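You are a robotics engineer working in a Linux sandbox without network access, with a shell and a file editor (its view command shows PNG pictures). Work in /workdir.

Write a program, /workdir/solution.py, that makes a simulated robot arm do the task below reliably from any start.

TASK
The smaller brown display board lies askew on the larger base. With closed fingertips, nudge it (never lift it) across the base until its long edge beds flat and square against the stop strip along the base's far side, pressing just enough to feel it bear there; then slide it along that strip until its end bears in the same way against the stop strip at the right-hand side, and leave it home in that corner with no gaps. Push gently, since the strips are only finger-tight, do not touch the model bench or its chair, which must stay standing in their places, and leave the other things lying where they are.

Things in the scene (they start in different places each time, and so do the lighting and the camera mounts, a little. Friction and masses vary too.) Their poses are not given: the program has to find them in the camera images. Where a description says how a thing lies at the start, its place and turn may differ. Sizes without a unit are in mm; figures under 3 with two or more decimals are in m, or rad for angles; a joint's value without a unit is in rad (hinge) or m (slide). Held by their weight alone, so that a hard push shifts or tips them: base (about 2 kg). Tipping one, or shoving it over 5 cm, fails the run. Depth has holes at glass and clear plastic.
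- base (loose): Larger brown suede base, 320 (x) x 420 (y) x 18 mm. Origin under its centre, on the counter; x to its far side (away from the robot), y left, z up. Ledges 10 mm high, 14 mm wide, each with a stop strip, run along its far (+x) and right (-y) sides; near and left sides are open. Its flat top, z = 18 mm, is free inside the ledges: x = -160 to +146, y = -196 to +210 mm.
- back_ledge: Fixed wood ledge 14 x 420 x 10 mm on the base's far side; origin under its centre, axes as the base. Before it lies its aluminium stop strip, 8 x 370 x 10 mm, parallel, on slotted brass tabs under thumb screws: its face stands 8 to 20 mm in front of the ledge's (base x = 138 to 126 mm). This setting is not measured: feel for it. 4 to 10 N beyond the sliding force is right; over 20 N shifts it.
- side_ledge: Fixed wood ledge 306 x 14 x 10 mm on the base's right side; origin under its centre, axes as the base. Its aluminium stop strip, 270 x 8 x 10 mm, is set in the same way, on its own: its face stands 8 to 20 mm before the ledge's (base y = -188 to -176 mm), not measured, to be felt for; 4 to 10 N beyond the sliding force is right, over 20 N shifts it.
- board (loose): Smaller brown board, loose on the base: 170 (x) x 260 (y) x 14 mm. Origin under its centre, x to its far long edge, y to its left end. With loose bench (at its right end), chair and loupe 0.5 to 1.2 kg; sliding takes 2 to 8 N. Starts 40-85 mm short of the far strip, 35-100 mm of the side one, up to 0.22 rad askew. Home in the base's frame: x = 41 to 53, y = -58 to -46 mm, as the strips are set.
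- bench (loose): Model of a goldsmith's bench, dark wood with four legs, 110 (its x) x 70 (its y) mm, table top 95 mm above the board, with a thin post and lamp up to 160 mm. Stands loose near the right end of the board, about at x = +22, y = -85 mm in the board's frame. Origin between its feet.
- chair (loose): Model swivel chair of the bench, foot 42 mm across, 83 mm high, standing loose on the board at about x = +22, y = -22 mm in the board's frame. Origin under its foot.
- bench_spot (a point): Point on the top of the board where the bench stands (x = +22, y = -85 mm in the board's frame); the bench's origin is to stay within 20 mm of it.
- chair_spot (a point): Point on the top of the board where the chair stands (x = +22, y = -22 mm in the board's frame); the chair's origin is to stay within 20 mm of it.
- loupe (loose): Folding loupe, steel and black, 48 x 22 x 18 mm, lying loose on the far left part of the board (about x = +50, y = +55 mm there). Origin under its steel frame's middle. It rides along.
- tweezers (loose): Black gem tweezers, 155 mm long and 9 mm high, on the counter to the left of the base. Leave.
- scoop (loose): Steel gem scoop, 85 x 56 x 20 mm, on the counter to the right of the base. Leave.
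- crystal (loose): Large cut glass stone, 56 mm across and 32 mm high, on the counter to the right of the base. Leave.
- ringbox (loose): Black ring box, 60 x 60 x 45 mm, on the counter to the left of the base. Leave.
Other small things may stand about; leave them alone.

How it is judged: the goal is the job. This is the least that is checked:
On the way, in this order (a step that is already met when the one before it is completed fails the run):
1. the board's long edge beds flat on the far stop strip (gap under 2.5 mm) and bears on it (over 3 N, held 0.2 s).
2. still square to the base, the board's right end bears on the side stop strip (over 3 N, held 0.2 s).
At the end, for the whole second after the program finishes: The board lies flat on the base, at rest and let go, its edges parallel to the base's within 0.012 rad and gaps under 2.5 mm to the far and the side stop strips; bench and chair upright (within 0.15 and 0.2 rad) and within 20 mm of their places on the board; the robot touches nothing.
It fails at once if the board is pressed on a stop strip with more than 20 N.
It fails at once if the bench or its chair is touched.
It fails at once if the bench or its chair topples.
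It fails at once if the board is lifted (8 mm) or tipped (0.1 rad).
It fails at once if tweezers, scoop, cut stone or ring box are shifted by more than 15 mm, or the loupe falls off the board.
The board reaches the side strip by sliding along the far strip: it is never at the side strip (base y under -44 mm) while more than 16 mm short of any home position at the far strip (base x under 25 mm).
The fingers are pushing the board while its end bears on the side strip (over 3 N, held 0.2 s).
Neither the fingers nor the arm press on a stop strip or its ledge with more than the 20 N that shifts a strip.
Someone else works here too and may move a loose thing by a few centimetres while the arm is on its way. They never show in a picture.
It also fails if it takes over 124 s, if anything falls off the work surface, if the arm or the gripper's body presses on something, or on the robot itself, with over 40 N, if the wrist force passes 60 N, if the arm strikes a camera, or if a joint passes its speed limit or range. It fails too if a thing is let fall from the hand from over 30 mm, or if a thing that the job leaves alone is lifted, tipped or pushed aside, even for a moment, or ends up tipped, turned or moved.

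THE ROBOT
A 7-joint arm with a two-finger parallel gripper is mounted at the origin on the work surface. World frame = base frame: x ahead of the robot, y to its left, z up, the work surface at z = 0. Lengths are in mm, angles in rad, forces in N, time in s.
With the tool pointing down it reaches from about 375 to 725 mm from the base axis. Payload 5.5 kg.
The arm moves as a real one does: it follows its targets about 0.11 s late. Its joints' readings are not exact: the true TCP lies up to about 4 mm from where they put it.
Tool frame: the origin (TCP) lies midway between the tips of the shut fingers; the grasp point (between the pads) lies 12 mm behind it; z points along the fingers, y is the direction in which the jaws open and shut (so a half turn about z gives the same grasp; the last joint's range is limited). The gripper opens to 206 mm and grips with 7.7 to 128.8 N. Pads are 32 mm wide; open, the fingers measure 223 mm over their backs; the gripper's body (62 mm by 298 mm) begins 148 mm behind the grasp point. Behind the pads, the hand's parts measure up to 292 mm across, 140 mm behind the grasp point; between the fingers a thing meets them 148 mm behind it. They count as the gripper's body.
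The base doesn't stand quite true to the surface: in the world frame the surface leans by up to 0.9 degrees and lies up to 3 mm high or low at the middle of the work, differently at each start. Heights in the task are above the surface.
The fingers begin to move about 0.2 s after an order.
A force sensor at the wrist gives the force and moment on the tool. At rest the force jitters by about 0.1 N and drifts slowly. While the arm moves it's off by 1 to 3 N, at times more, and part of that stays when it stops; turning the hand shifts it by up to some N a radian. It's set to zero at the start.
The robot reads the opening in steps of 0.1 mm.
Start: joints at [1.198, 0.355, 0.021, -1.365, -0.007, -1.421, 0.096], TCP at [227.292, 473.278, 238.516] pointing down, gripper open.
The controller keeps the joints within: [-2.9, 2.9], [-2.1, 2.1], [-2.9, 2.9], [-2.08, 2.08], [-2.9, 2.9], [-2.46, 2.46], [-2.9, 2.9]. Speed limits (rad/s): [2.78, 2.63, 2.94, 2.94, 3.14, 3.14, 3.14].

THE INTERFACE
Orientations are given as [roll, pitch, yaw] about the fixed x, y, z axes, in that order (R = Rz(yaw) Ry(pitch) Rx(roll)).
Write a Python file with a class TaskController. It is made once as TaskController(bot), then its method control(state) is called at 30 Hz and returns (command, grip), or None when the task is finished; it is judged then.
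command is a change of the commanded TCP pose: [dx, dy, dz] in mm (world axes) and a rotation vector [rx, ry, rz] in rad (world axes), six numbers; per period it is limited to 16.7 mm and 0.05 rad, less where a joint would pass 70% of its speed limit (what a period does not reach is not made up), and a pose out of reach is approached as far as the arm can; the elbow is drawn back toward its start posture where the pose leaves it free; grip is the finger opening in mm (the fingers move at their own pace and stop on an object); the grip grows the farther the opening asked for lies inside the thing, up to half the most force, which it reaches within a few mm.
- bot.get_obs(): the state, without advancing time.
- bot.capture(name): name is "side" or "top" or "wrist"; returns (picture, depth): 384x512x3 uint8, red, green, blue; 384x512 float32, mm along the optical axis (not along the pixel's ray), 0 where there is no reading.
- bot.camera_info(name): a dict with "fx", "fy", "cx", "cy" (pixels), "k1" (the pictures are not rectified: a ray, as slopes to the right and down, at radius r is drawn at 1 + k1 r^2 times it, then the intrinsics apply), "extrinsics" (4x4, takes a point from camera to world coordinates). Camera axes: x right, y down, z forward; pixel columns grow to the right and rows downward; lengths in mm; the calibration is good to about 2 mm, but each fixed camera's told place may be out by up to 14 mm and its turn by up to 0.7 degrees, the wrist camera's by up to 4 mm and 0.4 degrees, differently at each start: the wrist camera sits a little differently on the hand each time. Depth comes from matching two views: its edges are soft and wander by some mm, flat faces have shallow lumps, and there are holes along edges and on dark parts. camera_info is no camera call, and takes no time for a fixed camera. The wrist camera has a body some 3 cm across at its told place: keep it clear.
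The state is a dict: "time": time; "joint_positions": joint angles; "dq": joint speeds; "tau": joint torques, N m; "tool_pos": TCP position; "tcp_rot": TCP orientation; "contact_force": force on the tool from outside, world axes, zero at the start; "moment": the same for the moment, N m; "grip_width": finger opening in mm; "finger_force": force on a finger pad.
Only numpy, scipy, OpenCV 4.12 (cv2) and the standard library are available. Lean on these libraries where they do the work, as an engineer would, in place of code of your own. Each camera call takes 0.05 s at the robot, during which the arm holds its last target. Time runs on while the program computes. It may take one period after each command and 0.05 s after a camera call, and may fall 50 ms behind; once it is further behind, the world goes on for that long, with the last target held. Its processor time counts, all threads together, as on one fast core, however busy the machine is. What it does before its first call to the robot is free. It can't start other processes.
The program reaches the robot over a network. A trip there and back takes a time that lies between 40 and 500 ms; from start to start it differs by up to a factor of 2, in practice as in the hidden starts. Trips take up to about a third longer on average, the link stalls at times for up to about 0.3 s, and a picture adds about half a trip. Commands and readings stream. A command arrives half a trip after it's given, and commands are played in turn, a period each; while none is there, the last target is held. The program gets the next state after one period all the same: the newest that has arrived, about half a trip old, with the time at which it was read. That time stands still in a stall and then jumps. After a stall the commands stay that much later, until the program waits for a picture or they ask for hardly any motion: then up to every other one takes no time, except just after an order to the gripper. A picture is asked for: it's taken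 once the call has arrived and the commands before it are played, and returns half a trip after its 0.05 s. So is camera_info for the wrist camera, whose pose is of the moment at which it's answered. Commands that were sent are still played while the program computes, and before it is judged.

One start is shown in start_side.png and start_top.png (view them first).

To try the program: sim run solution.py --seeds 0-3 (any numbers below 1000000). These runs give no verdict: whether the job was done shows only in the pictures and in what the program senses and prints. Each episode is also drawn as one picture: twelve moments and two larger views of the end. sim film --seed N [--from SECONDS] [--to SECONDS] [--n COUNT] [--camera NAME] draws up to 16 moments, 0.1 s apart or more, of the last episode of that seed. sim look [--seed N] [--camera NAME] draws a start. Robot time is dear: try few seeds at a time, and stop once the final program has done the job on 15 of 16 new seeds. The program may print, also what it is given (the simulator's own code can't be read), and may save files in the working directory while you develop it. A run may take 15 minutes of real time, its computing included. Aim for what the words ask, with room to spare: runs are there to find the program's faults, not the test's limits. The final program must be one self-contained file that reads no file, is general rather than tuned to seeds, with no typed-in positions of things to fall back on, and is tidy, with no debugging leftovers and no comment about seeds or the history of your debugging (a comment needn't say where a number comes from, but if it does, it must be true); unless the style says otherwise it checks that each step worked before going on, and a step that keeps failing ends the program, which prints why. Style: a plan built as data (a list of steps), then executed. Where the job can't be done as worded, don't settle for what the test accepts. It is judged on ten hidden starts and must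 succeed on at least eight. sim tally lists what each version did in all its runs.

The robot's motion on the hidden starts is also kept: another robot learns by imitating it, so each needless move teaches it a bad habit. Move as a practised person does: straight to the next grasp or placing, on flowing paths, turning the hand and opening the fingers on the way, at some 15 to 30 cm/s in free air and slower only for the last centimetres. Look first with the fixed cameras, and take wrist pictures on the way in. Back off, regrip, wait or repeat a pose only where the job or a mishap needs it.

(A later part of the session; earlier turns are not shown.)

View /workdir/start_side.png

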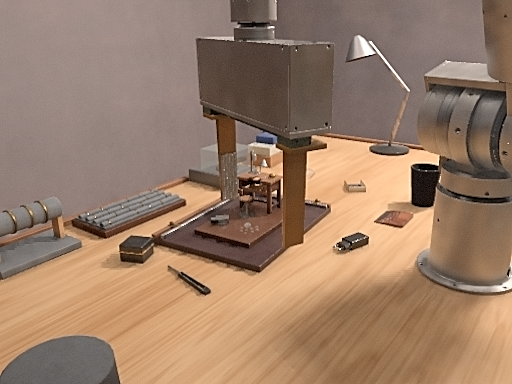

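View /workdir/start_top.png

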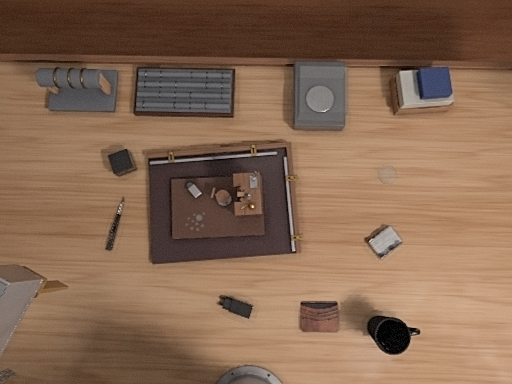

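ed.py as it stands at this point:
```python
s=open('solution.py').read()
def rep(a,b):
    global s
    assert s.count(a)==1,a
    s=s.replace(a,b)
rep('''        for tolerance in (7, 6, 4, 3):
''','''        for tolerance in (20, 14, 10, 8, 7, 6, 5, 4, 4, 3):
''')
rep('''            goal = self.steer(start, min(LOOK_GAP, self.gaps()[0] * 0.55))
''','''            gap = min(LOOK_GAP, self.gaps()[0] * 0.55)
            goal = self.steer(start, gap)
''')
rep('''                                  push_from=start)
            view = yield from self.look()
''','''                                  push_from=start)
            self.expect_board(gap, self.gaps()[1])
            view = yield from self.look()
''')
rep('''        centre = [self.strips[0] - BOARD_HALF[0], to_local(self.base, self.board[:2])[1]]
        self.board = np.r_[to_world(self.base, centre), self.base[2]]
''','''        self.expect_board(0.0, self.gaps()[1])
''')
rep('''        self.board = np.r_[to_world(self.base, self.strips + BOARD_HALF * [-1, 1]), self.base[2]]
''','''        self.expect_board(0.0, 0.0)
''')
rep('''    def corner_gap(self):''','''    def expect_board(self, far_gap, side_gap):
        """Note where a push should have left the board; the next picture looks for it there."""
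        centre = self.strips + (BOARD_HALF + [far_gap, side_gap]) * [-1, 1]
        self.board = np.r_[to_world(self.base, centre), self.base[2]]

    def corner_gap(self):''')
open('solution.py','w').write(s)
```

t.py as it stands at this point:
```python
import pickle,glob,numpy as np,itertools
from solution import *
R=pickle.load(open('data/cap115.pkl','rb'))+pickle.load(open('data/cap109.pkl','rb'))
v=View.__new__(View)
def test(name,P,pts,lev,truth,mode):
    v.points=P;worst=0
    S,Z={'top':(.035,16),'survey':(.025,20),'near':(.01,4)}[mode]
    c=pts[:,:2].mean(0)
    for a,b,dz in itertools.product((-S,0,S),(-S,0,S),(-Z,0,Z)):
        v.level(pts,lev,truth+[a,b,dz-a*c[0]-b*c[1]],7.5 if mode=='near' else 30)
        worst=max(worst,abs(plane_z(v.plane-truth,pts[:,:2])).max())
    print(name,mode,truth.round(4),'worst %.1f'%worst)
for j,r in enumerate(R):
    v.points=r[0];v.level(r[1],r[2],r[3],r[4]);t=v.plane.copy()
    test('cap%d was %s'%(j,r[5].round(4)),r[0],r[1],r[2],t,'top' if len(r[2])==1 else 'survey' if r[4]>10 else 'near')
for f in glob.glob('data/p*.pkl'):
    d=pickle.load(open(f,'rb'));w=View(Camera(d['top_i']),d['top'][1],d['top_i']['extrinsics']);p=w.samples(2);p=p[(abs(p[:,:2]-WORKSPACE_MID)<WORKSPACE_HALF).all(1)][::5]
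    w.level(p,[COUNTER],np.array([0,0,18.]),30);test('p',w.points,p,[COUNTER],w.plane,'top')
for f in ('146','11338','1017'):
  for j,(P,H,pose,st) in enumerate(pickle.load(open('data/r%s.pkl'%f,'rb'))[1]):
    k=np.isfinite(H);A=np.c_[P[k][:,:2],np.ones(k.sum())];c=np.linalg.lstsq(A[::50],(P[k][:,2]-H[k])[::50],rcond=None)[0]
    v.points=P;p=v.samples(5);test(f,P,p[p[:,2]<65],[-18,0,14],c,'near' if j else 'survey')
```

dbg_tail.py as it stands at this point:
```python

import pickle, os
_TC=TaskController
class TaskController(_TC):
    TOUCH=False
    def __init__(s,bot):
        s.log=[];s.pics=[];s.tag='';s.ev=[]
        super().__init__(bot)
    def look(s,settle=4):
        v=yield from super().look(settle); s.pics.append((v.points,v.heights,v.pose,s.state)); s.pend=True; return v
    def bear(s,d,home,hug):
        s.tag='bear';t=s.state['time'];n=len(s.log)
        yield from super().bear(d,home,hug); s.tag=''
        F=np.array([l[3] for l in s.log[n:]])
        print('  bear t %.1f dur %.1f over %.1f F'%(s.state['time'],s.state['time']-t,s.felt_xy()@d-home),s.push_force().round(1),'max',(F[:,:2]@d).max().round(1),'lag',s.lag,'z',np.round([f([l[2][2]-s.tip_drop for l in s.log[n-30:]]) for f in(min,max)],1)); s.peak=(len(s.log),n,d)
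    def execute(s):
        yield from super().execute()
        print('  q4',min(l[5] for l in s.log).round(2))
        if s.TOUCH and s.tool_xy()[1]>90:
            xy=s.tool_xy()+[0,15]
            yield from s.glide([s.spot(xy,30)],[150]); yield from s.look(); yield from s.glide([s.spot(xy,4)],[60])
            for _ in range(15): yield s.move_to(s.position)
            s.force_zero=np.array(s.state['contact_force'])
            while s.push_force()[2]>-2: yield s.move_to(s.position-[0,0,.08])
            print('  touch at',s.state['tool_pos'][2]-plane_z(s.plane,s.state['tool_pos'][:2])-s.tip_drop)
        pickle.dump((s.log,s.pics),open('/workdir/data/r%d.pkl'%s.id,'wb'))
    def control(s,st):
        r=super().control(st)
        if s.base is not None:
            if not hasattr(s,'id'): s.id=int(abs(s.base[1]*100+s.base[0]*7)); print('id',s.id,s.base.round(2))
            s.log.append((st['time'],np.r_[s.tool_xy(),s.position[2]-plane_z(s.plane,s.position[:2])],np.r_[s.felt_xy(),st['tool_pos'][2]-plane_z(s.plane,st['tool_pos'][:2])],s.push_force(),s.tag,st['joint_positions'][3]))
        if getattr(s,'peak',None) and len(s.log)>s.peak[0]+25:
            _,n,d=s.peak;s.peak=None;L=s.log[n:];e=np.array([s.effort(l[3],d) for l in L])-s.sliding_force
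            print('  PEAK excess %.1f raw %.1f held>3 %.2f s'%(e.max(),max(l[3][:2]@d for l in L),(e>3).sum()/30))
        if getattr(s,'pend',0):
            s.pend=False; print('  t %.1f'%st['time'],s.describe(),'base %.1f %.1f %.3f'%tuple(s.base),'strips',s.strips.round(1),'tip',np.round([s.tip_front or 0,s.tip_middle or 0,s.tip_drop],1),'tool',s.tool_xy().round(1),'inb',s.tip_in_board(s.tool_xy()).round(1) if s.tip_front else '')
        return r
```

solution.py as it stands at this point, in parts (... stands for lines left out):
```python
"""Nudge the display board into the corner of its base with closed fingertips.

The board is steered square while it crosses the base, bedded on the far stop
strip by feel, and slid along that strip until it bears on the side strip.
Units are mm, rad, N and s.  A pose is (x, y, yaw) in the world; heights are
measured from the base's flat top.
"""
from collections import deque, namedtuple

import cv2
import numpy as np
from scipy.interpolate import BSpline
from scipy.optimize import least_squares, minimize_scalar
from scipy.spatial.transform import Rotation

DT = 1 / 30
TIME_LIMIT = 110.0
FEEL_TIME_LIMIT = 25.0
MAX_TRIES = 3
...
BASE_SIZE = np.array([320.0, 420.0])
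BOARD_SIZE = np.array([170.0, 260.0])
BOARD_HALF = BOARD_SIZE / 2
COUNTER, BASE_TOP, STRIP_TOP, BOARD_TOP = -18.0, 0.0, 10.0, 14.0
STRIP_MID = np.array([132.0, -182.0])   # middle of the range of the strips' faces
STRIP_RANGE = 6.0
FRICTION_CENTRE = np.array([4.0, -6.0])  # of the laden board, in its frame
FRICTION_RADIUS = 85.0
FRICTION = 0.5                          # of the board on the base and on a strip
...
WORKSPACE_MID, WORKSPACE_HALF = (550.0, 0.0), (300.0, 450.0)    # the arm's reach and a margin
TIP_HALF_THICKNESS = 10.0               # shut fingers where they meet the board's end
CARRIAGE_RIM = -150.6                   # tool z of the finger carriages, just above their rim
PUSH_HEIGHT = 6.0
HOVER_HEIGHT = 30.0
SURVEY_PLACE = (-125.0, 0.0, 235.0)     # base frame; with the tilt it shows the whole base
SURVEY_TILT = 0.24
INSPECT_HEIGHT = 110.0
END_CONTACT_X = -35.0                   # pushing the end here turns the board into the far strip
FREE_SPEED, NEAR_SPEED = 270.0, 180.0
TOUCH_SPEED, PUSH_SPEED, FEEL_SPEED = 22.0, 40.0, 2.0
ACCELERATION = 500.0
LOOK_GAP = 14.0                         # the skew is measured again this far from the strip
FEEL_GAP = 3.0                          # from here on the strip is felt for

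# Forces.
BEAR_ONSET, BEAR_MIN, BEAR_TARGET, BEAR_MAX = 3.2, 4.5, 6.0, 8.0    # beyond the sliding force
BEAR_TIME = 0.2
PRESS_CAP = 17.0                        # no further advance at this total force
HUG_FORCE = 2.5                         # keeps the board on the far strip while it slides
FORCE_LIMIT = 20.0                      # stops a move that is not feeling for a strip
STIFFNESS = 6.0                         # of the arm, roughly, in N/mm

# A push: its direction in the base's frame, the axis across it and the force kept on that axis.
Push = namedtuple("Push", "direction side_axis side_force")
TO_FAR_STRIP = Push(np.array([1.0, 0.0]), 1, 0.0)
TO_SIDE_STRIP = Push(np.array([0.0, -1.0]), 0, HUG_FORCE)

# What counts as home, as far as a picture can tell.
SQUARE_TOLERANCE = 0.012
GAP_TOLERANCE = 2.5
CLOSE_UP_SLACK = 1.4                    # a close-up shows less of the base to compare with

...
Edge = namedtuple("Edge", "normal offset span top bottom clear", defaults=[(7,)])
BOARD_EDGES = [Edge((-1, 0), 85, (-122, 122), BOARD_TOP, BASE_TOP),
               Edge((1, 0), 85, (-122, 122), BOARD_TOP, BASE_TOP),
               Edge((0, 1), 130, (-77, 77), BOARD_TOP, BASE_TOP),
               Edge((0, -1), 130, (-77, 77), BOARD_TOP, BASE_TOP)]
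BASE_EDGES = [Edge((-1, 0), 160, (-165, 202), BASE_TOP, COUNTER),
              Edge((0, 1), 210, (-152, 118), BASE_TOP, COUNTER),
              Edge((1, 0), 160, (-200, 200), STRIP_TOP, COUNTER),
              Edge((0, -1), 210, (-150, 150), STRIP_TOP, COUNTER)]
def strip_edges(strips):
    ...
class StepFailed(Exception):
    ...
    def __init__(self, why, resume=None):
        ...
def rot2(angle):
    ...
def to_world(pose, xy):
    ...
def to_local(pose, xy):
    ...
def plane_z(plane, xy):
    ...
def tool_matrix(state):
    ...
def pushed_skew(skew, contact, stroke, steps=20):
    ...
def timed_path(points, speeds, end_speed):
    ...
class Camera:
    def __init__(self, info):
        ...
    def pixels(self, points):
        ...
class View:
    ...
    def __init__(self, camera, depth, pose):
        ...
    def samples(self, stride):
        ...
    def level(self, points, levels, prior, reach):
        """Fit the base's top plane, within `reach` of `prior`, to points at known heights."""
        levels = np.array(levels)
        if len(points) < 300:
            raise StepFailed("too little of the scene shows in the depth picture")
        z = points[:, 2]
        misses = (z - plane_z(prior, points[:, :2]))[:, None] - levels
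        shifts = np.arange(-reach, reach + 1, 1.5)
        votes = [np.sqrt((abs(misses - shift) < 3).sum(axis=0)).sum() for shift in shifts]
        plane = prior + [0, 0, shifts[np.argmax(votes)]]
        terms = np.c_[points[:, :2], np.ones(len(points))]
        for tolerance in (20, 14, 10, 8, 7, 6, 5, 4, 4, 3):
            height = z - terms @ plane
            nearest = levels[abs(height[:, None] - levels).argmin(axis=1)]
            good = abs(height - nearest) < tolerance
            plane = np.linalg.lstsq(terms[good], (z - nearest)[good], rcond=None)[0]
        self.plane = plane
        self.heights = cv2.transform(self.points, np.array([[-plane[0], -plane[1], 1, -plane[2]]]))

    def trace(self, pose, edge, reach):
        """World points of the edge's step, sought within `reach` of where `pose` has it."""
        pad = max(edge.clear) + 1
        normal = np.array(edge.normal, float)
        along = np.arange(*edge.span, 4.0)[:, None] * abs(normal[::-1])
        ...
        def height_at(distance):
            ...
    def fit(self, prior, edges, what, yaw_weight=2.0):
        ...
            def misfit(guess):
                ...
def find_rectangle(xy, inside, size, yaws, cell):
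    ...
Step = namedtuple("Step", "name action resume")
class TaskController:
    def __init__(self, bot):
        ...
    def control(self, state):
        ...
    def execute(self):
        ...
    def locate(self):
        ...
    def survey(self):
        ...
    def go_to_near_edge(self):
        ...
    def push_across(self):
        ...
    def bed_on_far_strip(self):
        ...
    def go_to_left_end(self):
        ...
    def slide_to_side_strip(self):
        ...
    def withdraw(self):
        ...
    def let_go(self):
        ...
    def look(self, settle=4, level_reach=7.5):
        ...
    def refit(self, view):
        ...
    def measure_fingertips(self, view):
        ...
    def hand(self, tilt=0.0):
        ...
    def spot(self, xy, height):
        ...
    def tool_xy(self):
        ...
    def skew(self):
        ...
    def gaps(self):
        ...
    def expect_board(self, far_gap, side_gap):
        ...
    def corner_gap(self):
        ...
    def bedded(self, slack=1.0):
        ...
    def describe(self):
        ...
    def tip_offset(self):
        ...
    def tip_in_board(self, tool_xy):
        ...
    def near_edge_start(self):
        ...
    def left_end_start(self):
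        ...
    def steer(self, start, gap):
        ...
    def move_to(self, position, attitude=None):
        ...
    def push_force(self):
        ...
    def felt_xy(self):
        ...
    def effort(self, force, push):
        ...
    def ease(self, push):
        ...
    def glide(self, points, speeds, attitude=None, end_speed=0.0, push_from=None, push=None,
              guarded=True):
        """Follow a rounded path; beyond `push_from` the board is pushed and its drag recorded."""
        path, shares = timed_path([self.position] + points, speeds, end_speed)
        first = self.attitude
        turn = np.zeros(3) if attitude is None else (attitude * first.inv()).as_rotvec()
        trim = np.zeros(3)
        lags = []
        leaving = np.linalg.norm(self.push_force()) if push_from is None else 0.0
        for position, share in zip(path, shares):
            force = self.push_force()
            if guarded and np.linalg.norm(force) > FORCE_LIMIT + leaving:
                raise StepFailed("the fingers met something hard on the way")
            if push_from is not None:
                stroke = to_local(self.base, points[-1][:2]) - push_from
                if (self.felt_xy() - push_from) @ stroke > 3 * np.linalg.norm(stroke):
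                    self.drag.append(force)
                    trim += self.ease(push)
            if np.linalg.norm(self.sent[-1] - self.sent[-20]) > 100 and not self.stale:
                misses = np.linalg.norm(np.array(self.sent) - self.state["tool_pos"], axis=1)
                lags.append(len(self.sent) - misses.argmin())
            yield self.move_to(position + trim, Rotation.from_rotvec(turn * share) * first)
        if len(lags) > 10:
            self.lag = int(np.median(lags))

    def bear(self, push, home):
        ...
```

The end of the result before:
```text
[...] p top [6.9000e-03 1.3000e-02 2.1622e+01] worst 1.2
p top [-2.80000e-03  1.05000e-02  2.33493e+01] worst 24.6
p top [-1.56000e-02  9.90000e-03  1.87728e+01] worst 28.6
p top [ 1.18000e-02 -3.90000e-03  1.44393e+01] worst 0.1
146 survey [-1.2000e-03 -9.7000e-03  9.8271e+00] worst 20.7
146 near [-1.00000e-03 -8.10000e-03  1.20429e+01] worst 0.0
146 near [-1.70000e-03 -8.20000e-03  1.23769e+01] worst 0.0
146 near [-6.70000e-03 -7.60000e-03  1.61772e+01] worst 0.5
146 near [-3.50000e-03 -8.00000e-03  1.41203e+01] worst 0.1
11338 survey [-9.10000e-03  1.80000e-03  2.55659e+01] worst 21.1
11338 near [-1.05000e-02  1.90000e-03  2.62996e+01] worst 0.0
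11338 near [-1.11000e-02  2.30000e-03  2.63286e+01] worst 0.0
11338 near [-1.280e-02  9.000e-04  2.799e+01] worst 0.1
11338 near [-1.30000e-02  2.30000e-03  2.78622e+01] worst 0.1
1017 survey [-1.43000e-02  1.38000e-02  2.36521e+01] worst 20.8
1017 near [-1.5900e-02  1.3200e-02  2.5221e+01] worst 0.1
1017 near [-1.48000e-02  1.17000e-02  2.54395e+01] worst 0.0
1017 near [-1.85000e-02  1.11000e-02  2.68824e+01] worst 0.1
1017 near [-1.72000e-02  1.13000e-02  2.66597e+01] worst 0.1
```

```bash
cd /workdir; cat > ed.py <<'E'
s=open('solution.py').read()
a=s.index('        misses = (z - plane_z(prior'); b=s.index('            height = z - terms @ plane')
s=s[:a]+'''        terms = np.c_[points[:, :2], np.ones(len(points))]
        middle = points[:, :2].mean(axis=0)
        shifts = np.arange(-reach, reach + 1, 1.5)
        wanted = shifts[:, None] + levels
        most_votes, plane = -1.0, prior
        for tilt in product(np.linspace(-0.03, 0.03, 7), repeat=2):
            tilted = prior + np.r_[tilt, -middle @ tilt]
            height = np.sort((z - terms @ tilted)[::3])
            counts = np.searchsorted(height, wanted + 2.5) - np.searchsorted(height, wanted - 2.5)
            votes = np.sqrt(counts).sum(axis=1)
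            if votes.max() > most_votes:
                most_votes, plane = votes.max(), tilted + [0, 0, shifts[votes.argmax()]]
        for tolerance in (7, 6, 5, 4, 3):
'''+s[b:]
s=s.replace('namedtuple\n\nimport cv2','namedtuple\nfrom itertools import product\n\nimport cv2')
open('solution.py','w').write(s)
E
python3 ed.py; time python3 t.py | awk '{print $1,$NF}' | tr '\n' ';'
```

```text
cap0 0.0;cap1 0.0;cap2 0.0;cap3 0.0;cap4 0.0;cap5 0.0;p 0.0;p 0.0;p 0.0;p 0.0;146 0.1;146 0.0;146 0.0;146 0.4;146 0.1;11338 0.1;11338 0.0;11338 0.0;11338 0.1;11338 0.1;1017 0.1;1017 0.1;1017 0.0;1017 0.1;1017 0.1;

real	0m2.901s
user	0m3.339s
sys	0m0.098s
```

```bash
cd /workdir; python3 - <<'E'
s=open('solution.py').read()
s=s.replace('leaving = np.linalg.norm(self.push_force()) if','leaving = abs(self.push_force()).max() if').replace('guarded and np.linalg.norm(force) >','guarded and abs(force).max() >')
open('solution.py','w').write(s)
s=open('dbg_tail.py').read()
s=s.replace('def look(s,settle=4):','def look(s,**k):').replace('super().look(settle)','super().look(**k)').replace('def bear(s,d,home,hug):','def bear(s,push,home):\n        d=push.direction').replace('super().bear(d,home,hug)','super().bear(push,home)').replace('s.peak=(len(s.log),n,d)','s.peak=(len(s.log),n,push)').replace('_,n,d=s.peak;','_,n,push=s.peak;d=push.direction;').replace('s.effort(l[3],d)','s.effort(l[3],push)')
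open('dbg_tail.py','w').write(s)
E
cat solution.py dbg_tail.py > dbg.py; sim run dbg.py --seeds 109,110,113,115 | grep -v "^ *t \|drawn"
```

```text
seed 109: ran (22.8 s)
  peaks (forces smoothed over 0.04 s; joint_speed as a share of its limit): {'wrist_N': 14.21, 'joint_speed': 0.2}
  printed:
    id 11516 [ 5.7628e+02  7.4830e+01 -4.0000e-02]
    The board bears with 4.5 N beyond the 3.4 N that slide it.
      bear t 13.8 dur 4.5 over -1.1 F [10.   1.  -4.2] max 11.8 lag 12 z [3.9 7.9]
      PEAK excess 11.6 raw 13.2 held>3 2.37 s
    The board bears with 6.4 N beyond the 3.5 N that slide it.
      bear t 19.8 dur 1.6 over -1.2 F [  3.8 -11.4   0.9] max 8.3 lag 12 z [4.1 6.4]
      PEAK excess 8.0 raw 12.8 held>3 0.77 s
    Seen at the end: skew -0.001 rad, gaps 0.1 mm (far), 0.5 mm (side)
    The board is home.
      q4 -1.83
seed 110: ran (25.42 s)
  peaks (forces smoothed over 0.04 s; joint_speed as a share of its limit): {'wrist_N': 20.67, 'joint_speed': 0.18}
  printed:
    id 2255 [535.02 -14.9   -0.  ]
    The board bears with 5.9 N beyond the 4.1 N that slide it.
      bear t 10.9 dur 0.9 over -2.9 F [ 15.2   0.  -10.4] max 14.1 lag 14 z [5.1 7.2]
      PEAK excess 6.6 raw 16.5 held>3 0.67 s
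    The board bears with 4.6 N beyond the 5.0 N that slide it.
      bear t 22.3 dur 5.8 over 0.7 F [  3.3 -13.9  -5.2] max 13.8 lag 15 z [6.4 6.5]
      PEAK excess 6.9 raw 14.0 held>3 1.23 s
    Seen at the end: skew -0.003 rad, gaps 0.5 mm (far), 0.0 mm (side)
    The board is home.
      q4 -1.91
seed 113: ran (25.39 s)
  peaks (forces smoothed over 0.04 s; joint_speed as a share of its limit): {'wrist_N': 19.0, 'joint_speed': 0.2}
  printed:
    id 1226 [ 5.5062e+02 -5.0810e+01  4.0000e-02]
    The board bears with 6.4 N beyond the 6.8 N that slide it.
      bear t 12.8 dur 3.3 over -0.3 F [12.3  1.1  1.9] max 15.8 lag 11 z [4.3 6.3]
      PEAK excess 7.7 raw 15.8 held>3 0.87 s
    The board bears with 4.5 N beyond the 6.1 N that slide it.
      bear t 22.4 dur 4.0 over -1.0 F [  3.1 -13.7  -3. ] max 13.6 lag 11 z [5.6 6. ]
      PEAK excess 5.4 raw 14.0 held>3 1.80 s
    Seen at the end: skew 0.002 rad, gaps -0.2 mm (far), 0.7 mm (side)
    The board is home.
      q4 -1.96
seed 115: ran (22.51 s)
  peaks (forces smoothed over 0.04 s; joint_speed as a share of its limit): {'wrist_N': 11.84, 'joint_speed': 0.19}
  printed:
    id 6592 [5.8662e+02 2.4860e+01 1.2000e-01]
    The board bears with 5.7 N beyond the 3.3 N that slide it.
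      bear t 11.7 dur 2.0 over -0.0 F [7.8 0.9 2.5] max 7.3 lag 11 z [5.1 8. ]
      PEAK excess 9.2 raw 11.3 held>3 0.63 s
    The board bears with 6.2 N beyond the 3.3 N that slide it.
      bear t 19.5 dur 3.4 over -0.3 F [  2.6 -10.4   0.8] max 10.4 lag 12 z [4.9 6.4]
      PEAK excess 7.1 raw 10.9 held>3 0.77 s
    Seen at the end: skew 0.002 rad, gaps 0.1 mm (far), 0.6 mm (side)
    The board is home.
      q4 -1.87
4 run
```

```bash
cd /workdir; python3 - <<'E'
import pickle,numpy as np
np.set_printoptions(suppress=True)
log,pics=pickle.load(open('/workdir/data/r2255.pkl','rb'))
for l in log[::3]:
    if 8<l[0]<11.8: print('%.2f'%l[0],l[1].round(1),l[2].round(1),l[3].round(1),l[4])
E
```

```text
8.09 [-73.7  36.6   3.2] [-91.9  33.8   3.7] [ 2.9 -0.1  1.8] 
8.20 [-69.8  37.3   3.2] [-87.7  34.5   3.7] [ 2.8 -0.4  1.7] 
8.31 [-65.9  38.    3.2] [-83.6  35.2   3.7] [4.  0.2 0.8] 
8.41 [-63.4  38.5   3.2] [-79.7  35.8   3.7] [ 4.9 -0.5  0.7] 
8.51 [-62.3  38.6   3.2] [-75.8  36.5   3.6] [ 5.3 -0.4 -0.2] 
8.58 [-62.3  38.6   3.2] [-72.8  37.1   3.6] [4.6 0.3 0.2] 
9.25 [-62.   38.6   4.2] [-61.8  39.    3.9] [ 7.1 -0.  -5. ] 
9.32 [-61.1  38.6   4.1] [-61.8  39.    3.9] [ 7.2  0.  -5. ] 
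9.45 [-59.6  38.6   4. ] [-61.8  39.    3.9] [ 7.3  0.  -5. ] 
9.55 [-57.5  38.6   3.8] [-61.8  39.    3.9] [ 7.2 -0.3 -5. ] 
9.65 [-55.4  38.5   3.7] [-61.6  39.    3.7] [ 8.  -0.7 -5. ] 
9.74 [-53.5  38.5   3.5] [-61.3  39.    3.3] [ 7.2 -0.2 -5. ] 
9.84 [-52.1  38.5   3.4] [-61.   38.9   2.8] [ 6.6 -0.8 -4.7] 
9.95 [-51.4  38.5   3.4] [-60.5  38.9   2.7] [ 5.6 -0.3  1.3] 
10.04 [-51.2  38.4   3.3] [-57.3  39.    3.4] [3.7 0.2 2. ] bear
10.14 [-51.   38.5   3.3] [-53.9  39.1   4.3] [ 2.5 -0.1  1.9] bear
10.24 [-50.8  38.5   3.3] [-52.   39.    4.3] [ 5.3 -0.7 -2.6] bear
10.35 [-50.7  38.5   3.3] [-52.   38.9   3.9] [ 7.5 -1.2 -4.7] bear
10.45 [-50.6  38.5   3.3] [-51.9  38.8   3.6] [ 8.  -0.8 -4.5] bear
10.54 [-50.6  38.5   3.3] [-51.6  38.7   3.4] [ 8.  -0.5 -4.7] bear
10.61 [-50.4  38.5   3.3] [-51.4  38.7   3.2] [ 7.9 -0.5 -4.9] bear
10.74 [-50.4  38.5   3.3] [-51.3  38.6   2.8] [12.1 -0.4 -8. ] bear
10.83 [-50.4  38.5   3.4] [-51.3  38.6   2.6] [14.1 -0.4 -9.3] bear
10.94 [-51.5  38.5   3.5] [-51.2  38.6   2.4] [ 15.5  -0.1 -11.1] 
11.04 [-57.1  38.5   4.2] [-51.2  38.6   2.2] [ 16.5  -0.2 -12.1] 
11.14 [-63.4  44.    7.1] [-51.3  38.6   1.8] [11.6 -0.2 -7.4] 
11.25 [-65.1  59.    9.9] [-51.3  38.6   1.6] [11.7 -0.  -7.8] 
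11.35 [-65.9  76.5  12.9] [-51.4  38.6   1.7] [2.9 0.8 1.7] 
11.45 [-66.3  94.   15.6] [-52.1  38.6   2.3] [-1.8 -0.5  0.6] 
11.54 [-66.4 111.5  18.3] [-57.8  38.3   3.8] [-1.1  1.5  1.9] 
11.65 [-66.3 129.   20.9] [-66.   45.9   7.2] [0.7 3.3 1.6] 
11.75 [-65.  146.5  23.6] [-65.6  61.7  10.9] [-1.5  0.3  0.4]
```

```bash
cd /workdir; sed -i 's/^FEEL_GAP = 3.0/FEEL_GAP = 4.0/' solution.py; awk 'length>100' solution.py; for r in 200-207 208-215; do sim run solution.py --seeds $r | grep -v "drawn\|printed" | sed 's/peaks (.*): //'; done; python3 - <<'E'
import cv2,glob,numpy as np
for name,seeds in(('a',range(200,208)),('b',range(208,216))):
    t=[]
    for s in seeds:
        im=cv2.imread(sorted(glob.glob('pics/film_*_%d.png'%s))[-1])
        x=np.hstack([im[675:1000,120:600],cv2.resize(im[790:1050,700:1100],(500,325))]);cv2.putText(x,str(s),(5,20),0,.7,(0,0,255),2);t.append(x)
    cv2.imwrite(name+'.png',np.vstack([np.hstack(t[i:i+2]) for i in range(0,8,2)]))
E
```

View /workdir/a.png

View /workdir/b.png

```text
seed 200: ran (25.79 s, 0.06 s of it while the program computed)
  {'wrist_N': 13.43, 'joint_speed': 0.19}
    The board bears with 6.0 N beyond the 4.4 N that slide it.
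    The board bears with 4.8 N beyond the 4.3 N that slide it.
    Seen at the end: skew 0.001 rad, gaps -0.9 mm (far), 0.7 mm (side)
    The board is home.
seed 201: ran (25.65 s, 0.06 s of it while the program computed)
  {'wrist_N': 15.46, 'joint_speed': 0.18}
    The board bears with 4.7 N beyond the 4.1 N that slide it.
    The board bears with 7.8 N beyond the 3.7 N that slide it.
    Seen at the end: skew 0.002 rad, gaps 0.7 mm (far), 1.0 mm (side)
    The board is home.
seed 202: ran (25.04 s)
  {'wrist_N': 13.15, 'joint_speed': 0.19}
    The board bears with 4.6 N beyond the 3.4 N that slide it.
    The board bears with 4.6 N beyond the 3.1 N that slide it.
    Seen at the end: skew -0.002 rad, gaps -1.0 mm (far), 1.0 mm (side)
    The board is home.
seed 203: ran (25.16 s, 0.06 s of it while the program computed)
  {'wrist_N': 14.13, 'joint_speed': 0.18}
    The board bears with 4.5 N beyond the 3.7 N that slide it.
    The board bears with 5.5 N beyond the 3.6 N that slide it.
    Seen at the end: skew 0.002 rad, gaps -0.7 mm (far), 0.6 mm (side)
    The board is home.
seed 204: ran (25.72 s)
  {'wrist_N': 19.8, 'joint_speed': 0.18}
    The board bears with 4.5 N beyond the 5.8 N that slide it.
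    The board bears with 4.6 N beyond the 5.6 N that slide it.
    Seen at the end: skew 0.004 rad, gaps 0.1 mm (far), 0.7 mm (side)
    The board is home.
seed 205: ran (23.92 s)
  {'wrist_N': 10.85, 'joint_speed': 0.21}
    The board bears with 4.8 N beyond the 3.4 N that slide it.
    The board bears with 4.6 N beyond the 2.8 N that slide it.
    Seen at the end: skew 0.000 rad, gaps -0.4 mm (far), 1.0 mm (side)
    The board is home.
seed 206: ran (21.89 s)
  {'wrist_N': 15.19, 'joint_speed': 0.19}
    The board bears with 6.0 N beyond the 3.9 N that slide it.
    The board bears with 6.1 N beyond the 5.1 N that slide it.
    Seen at the end: skew -0.003 rad, gaps 0.5 mm (far), 0.5 mm (side)
    The board is home.
seed 207: ran (26.33 s)
  {'wrist_N': 15.12, 'joint_speed': 0.17}
    The board bears with 4.6 N beyond the 3.9 N that slide it.
    The board bears with 5.0 N beyond the 4.1 N that slide it.
    Seen at the end: skew -0.001 rad, gaps -0.4 mm (far), 1.1 mm (side)
    The board is home.
8 run
seed 208: ran (25.43 s)
  {'wrist_N': 12.77, 'joint_speed': 0.2}
    The board bears with 4.6 N beyond the 2.1 N that slide it.
    The board bears with 6.0 N beyond the 2.8 N that slide it.
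    Seen at the end: skew 0.001 rad, gaps 0.5 mm (far), 0.9 mm (side)
    The board is home.
seed 209: ran (28.19 s)
  {'wrist_N': 14.61, 'joint_speed': 0.2}
    The board bears with 6.9 N beyond the 4.3 N that slide it.
    The board bears with 4.7 N beyond the 4.9 N that slide it.
    Seen at the end: skew 0.003 rad, gaps -0.9 mm (far), 1.0 mm (side)
    The board is home.
seed 210: ran (25.4 s)
  {'wrist_N': 14.33, 'joint_speed': 0.19}
    The board bears with 4.5 N beyond the 4.0 N that slide it.
    The board bears with 4.6 N beyond the 3.5 N that slide it.
    Seen at the end: skew -0.004 rad, gaps 0.7 mm (far), 0.5 mm (side)
    The board is home.
seed 211: ran (26.5 s)
  {'wrist_N': 14.82, 'joint_speed': 0.19}
    The board bears with 6.2 N beyond the 4.5 N that slide it.
    The board bears with 6.2 N beyond the 5.7 N that slide it.
    Seen at the end: skew -0.001 rad, gaps 0.6 mm (far), 0.7 mm (side)
    The board is home.
seed 212: ran (26.37 s)
  {'wrist_N': 14.83, 'joint_speed': 0.18}
    The board bears with 4.6 N beyond the 2.7 N that slide it.
    The board bears with 4.5 N beyond the 2.5 N that slide it.
    Seen at the end: skew -0.001 rad, gaps -0.0 mm (far), 0.2 mm (side)
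    The board is home.
seed 213: ran (25.9 s)
  {'wrist_N': 18.88, 'joint_speed': 0.18}
    The board bears with 4.7 N beyond the 5.3 N that slide it.
    The board bears with 6.1 N beyond the 5.3 N that slide it.
    Seen at the end: skew 0.002 rad, gaps -0.7 mm (far), -0.2 mm (side)
    The board is home.
seed 214: ran (25.01 s)
  {'wrist_N': 15.84, 'joint_speed': 0.18}
    The board bears with 4.8 N beyond the 4.2 N that slide it.
    The board bears with 5.3 N beyond the 4.1 N that slide it.
    Seen at the end: skew -0.004 rad, gaps -0.3 mm (far), 1.3 mm (side)
    The board is home.
seed 215: ran (24.55 s)
  {'wrist_N': 17.3, 'joint_speed': 0.17}
    The board bears with 4.8 N beyond the 4.6 N that slide it.
    The board bears with 4.5 N beyond the 3.8 N that slide it.
    Seen at the end: skew -0.002 rad, gaps -0.9 mm (far), -0.1 mm (side)
    The board is home.
8 run
```

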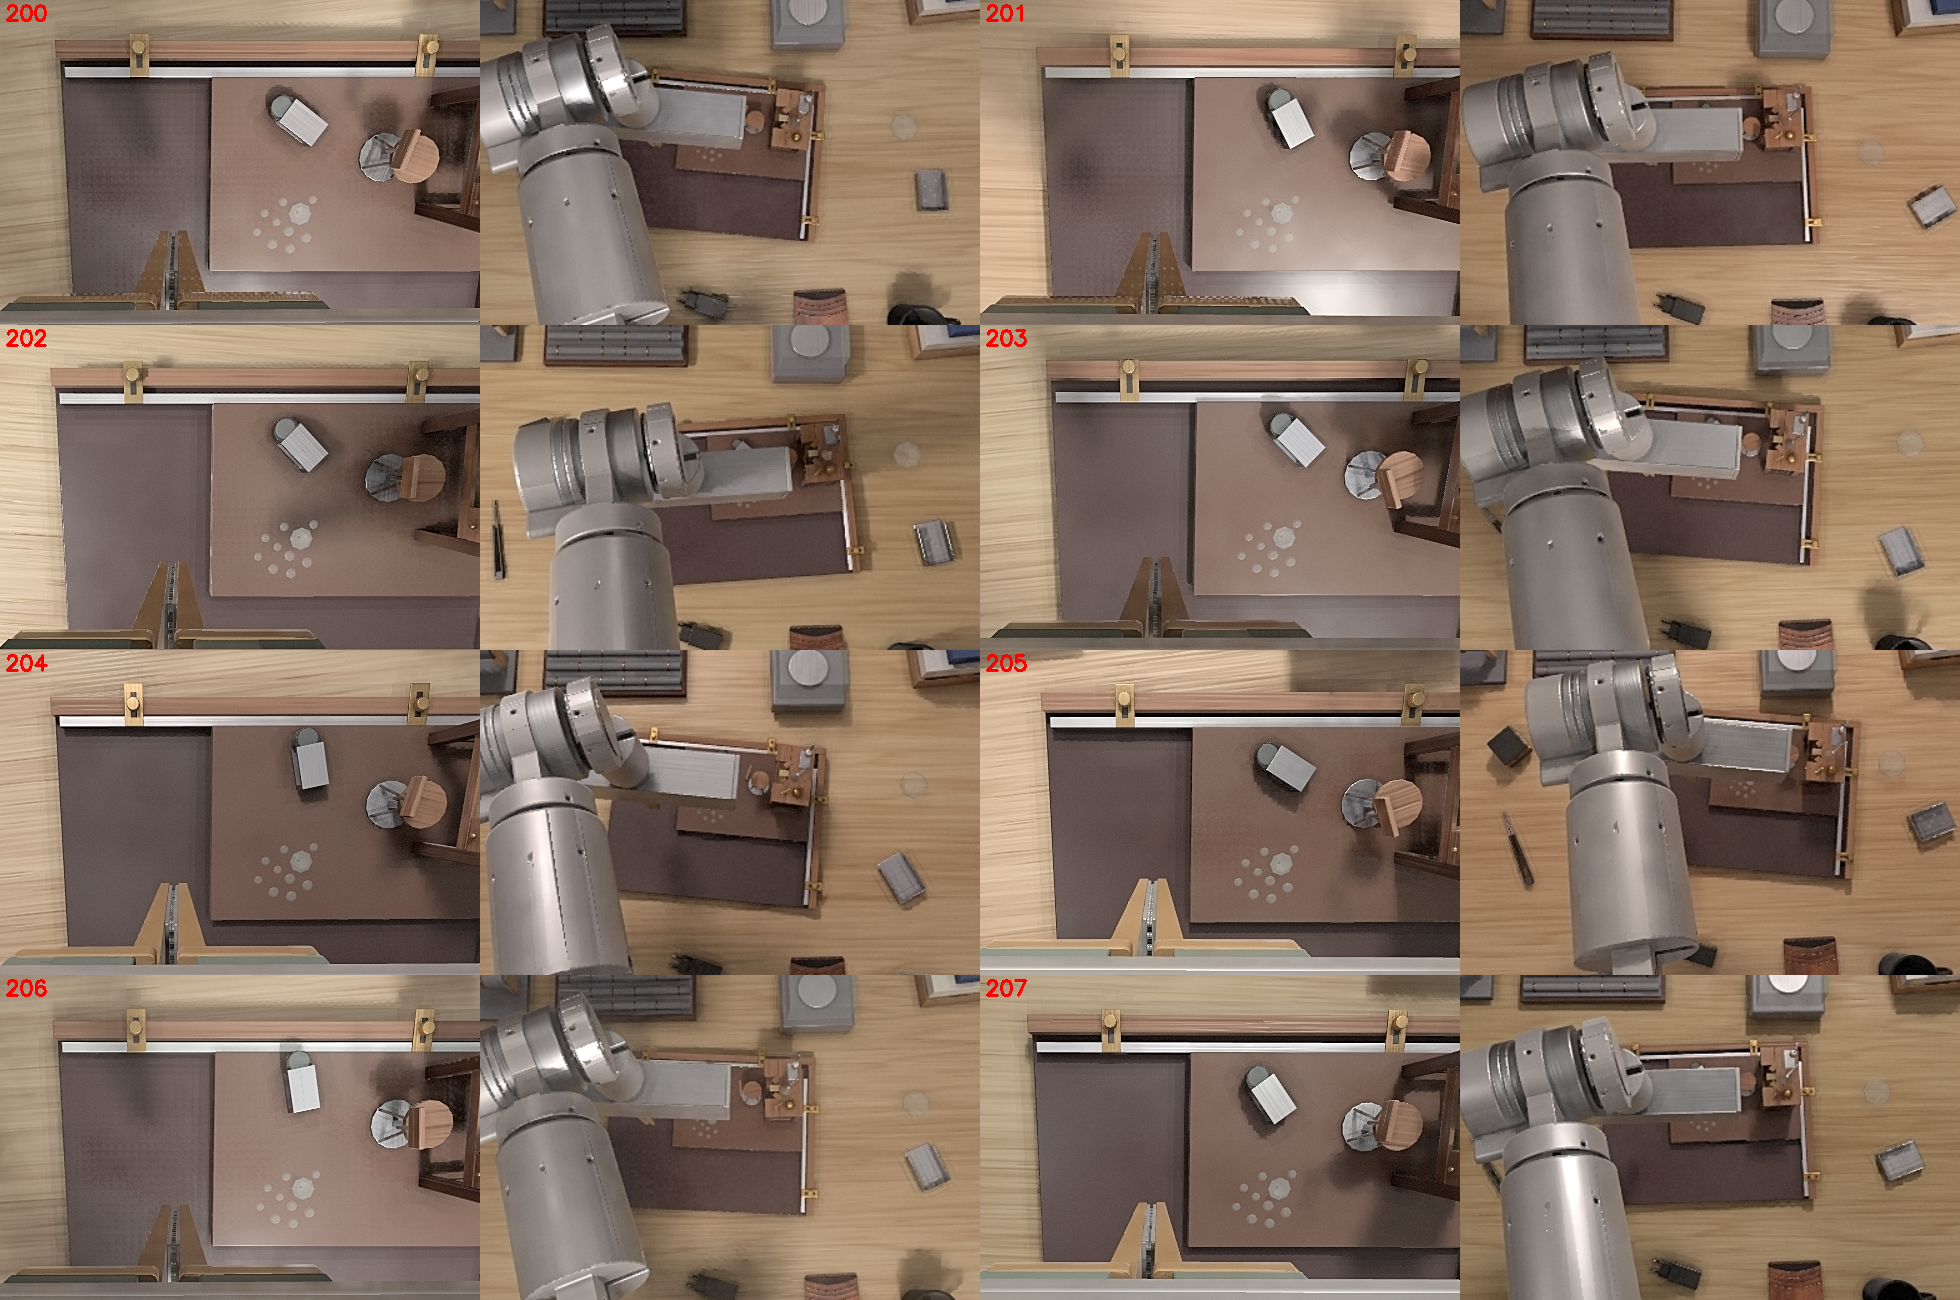

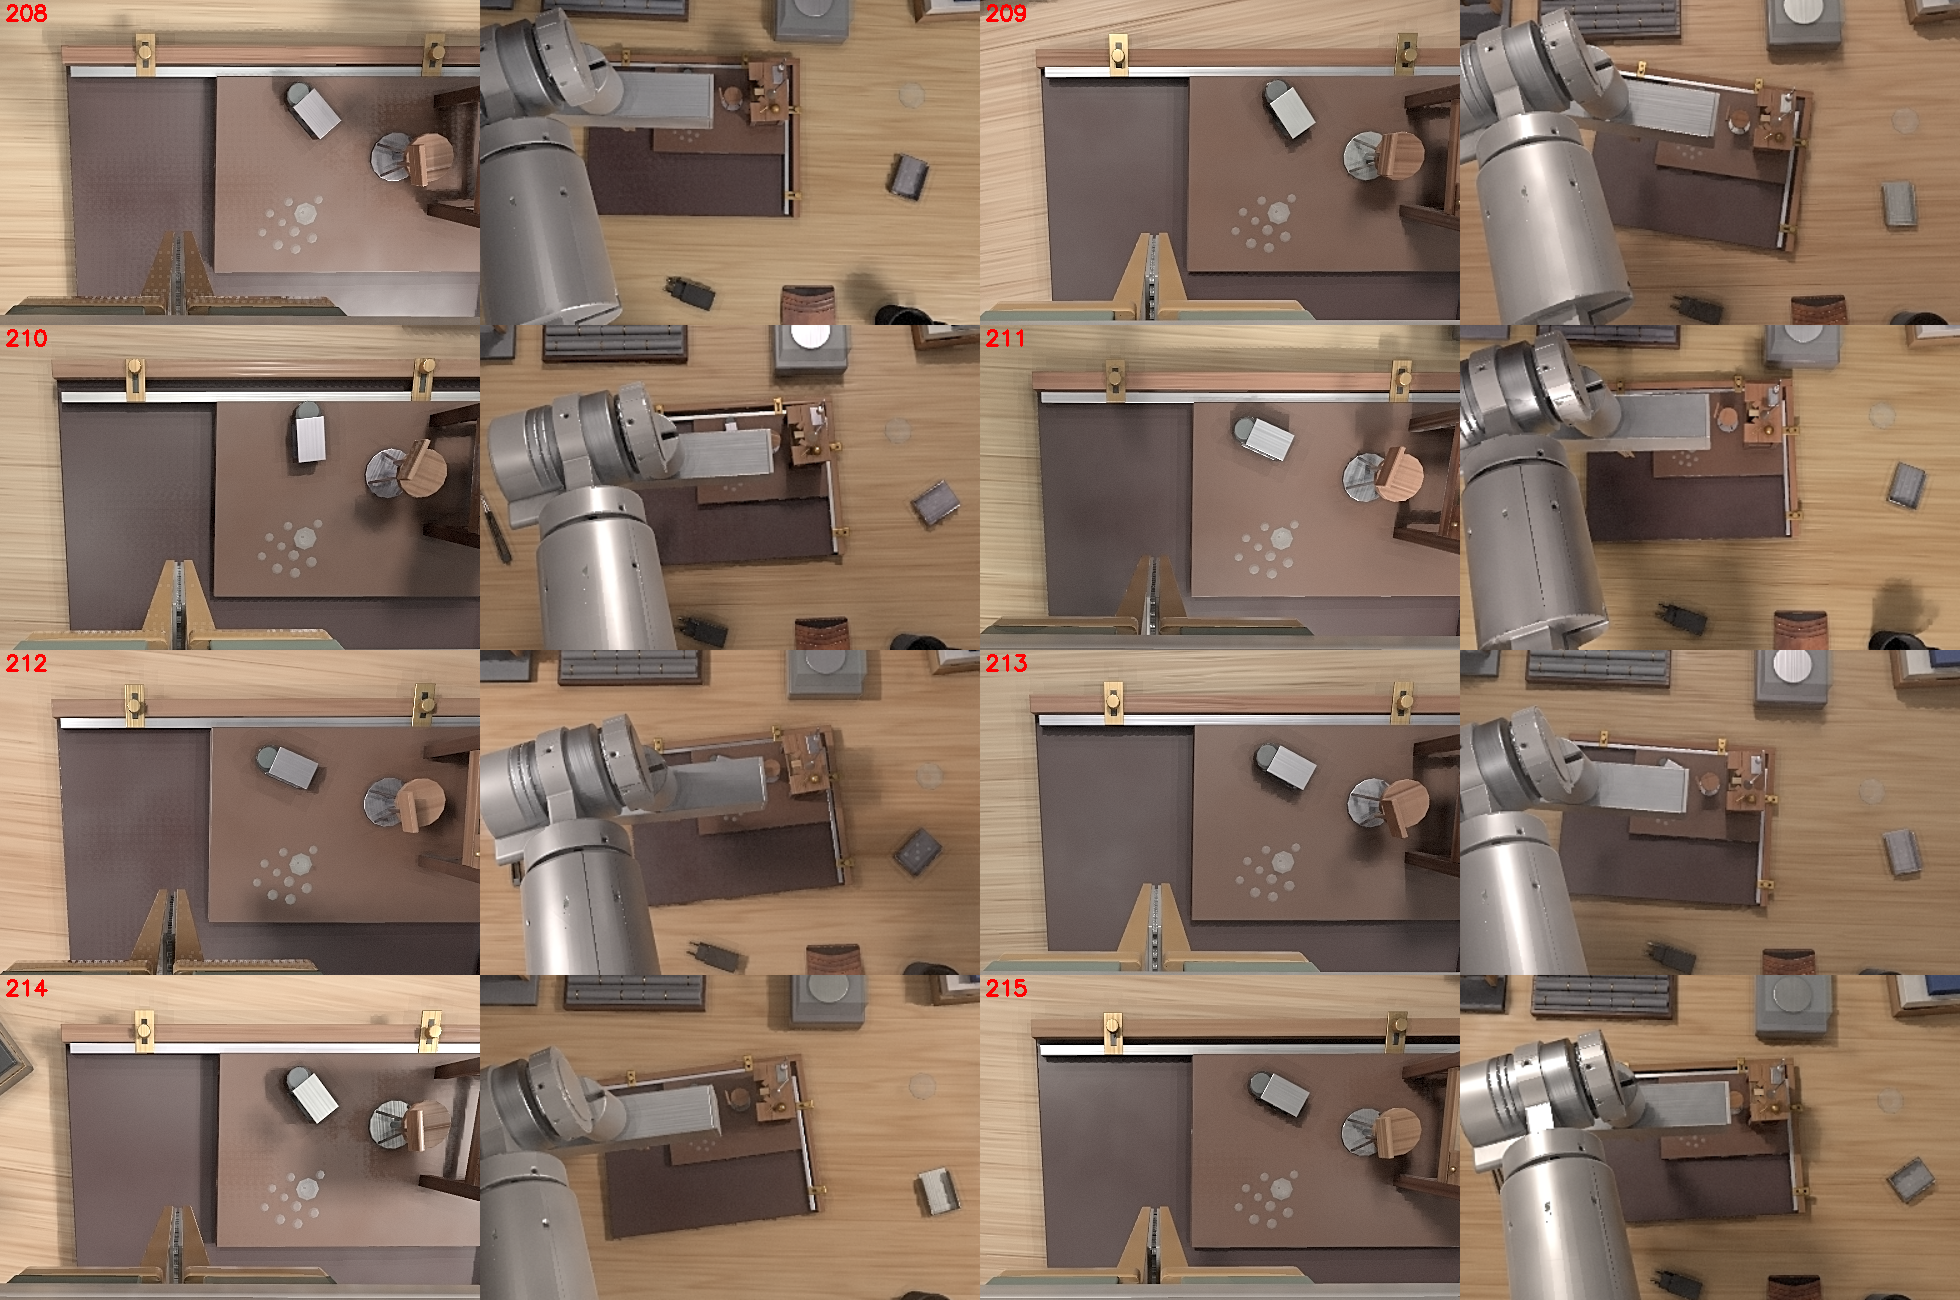

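```bash
cd /workdir; sim tally | tail -25; grep -n -i "seed\|pickle\|open(" solution.py; mkdir -p dev; mv probe.py e1.py common.py t.py v.py pl.py ed.py dbg*.py f_*.py fault.py cap.py c1.py c2.py a.png b.png data dev/; ls
```

```text
versions 1-3: 10 runs
version 4, dbg.py: 4 runs, on seeds 0,2,4-5; peak wrist force 19 N, highest fall 0 mm, largest shift of a thing to be left alone 0 mm
version 5, dbg.py: 4 runs, on seeds 2,6-8; peak wrist force 19 N, highest fall 0 mm, largest shift of a thing to be left alone 0 mm
version 6, dbg.py: 6 runs, on seeds 8-13; peak wrist force 17 N, highest fall 0 mm, largest shift of a thing to be left alone 0 mm
version 7, f_a.py: 1 runs, on seeds 14; peak wrist force 16 N, highest fall 0 mm, largest shift of a thing to be left alone 0 mm
version 8, f_b.py: 1 runs, on seeds 15; peak wrist force 11 N, highest fall 0 mm, largest shift of a thing to be left alone 0 mm
version 9, f_c.py: 1 runs, on seeds 16; peak wrist force 17 N, highest fall 0 mm, largest shift of a thing to be left alone 0 mm
version 10, f_e.py: 1 runs, on seeds 13; peak wrist force 13 N, highest fall 0 mm, largest shift of a thing to be left alone 0 mm
version 11, solution.py: 16 runs, on seeds 100-115; peak wrist force 20 N, highest fall 0 mm, largest shift of a thing to be left alone 0 mm
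version 12, c1.py: 1 runs, on seeds 115; peak wrist force 6 N, highest fall 0 mm, largest shift of a thing to be left alone 0 mm
version 13, c2.py: 1 runs, on seeds 109; peak wrist force 0 N, highest fall 0 mm, largest shift of a thing to be left alone 0 mm
version 14, dbg.py: 4 runs, on seeds 109-110,113,115; peak wrist force 21 N, highest fall 0 mm, largest shift of a thing to be left alone 0 mm
version 15, solution.py as it stands: 16 runs, on seeds 200-215; peak wrist force 20 N, highest fall 0 mm, largest shift of a thing to be left alone 0 mm
dev
pics
solution.py
start_side.png
start_top.png
```

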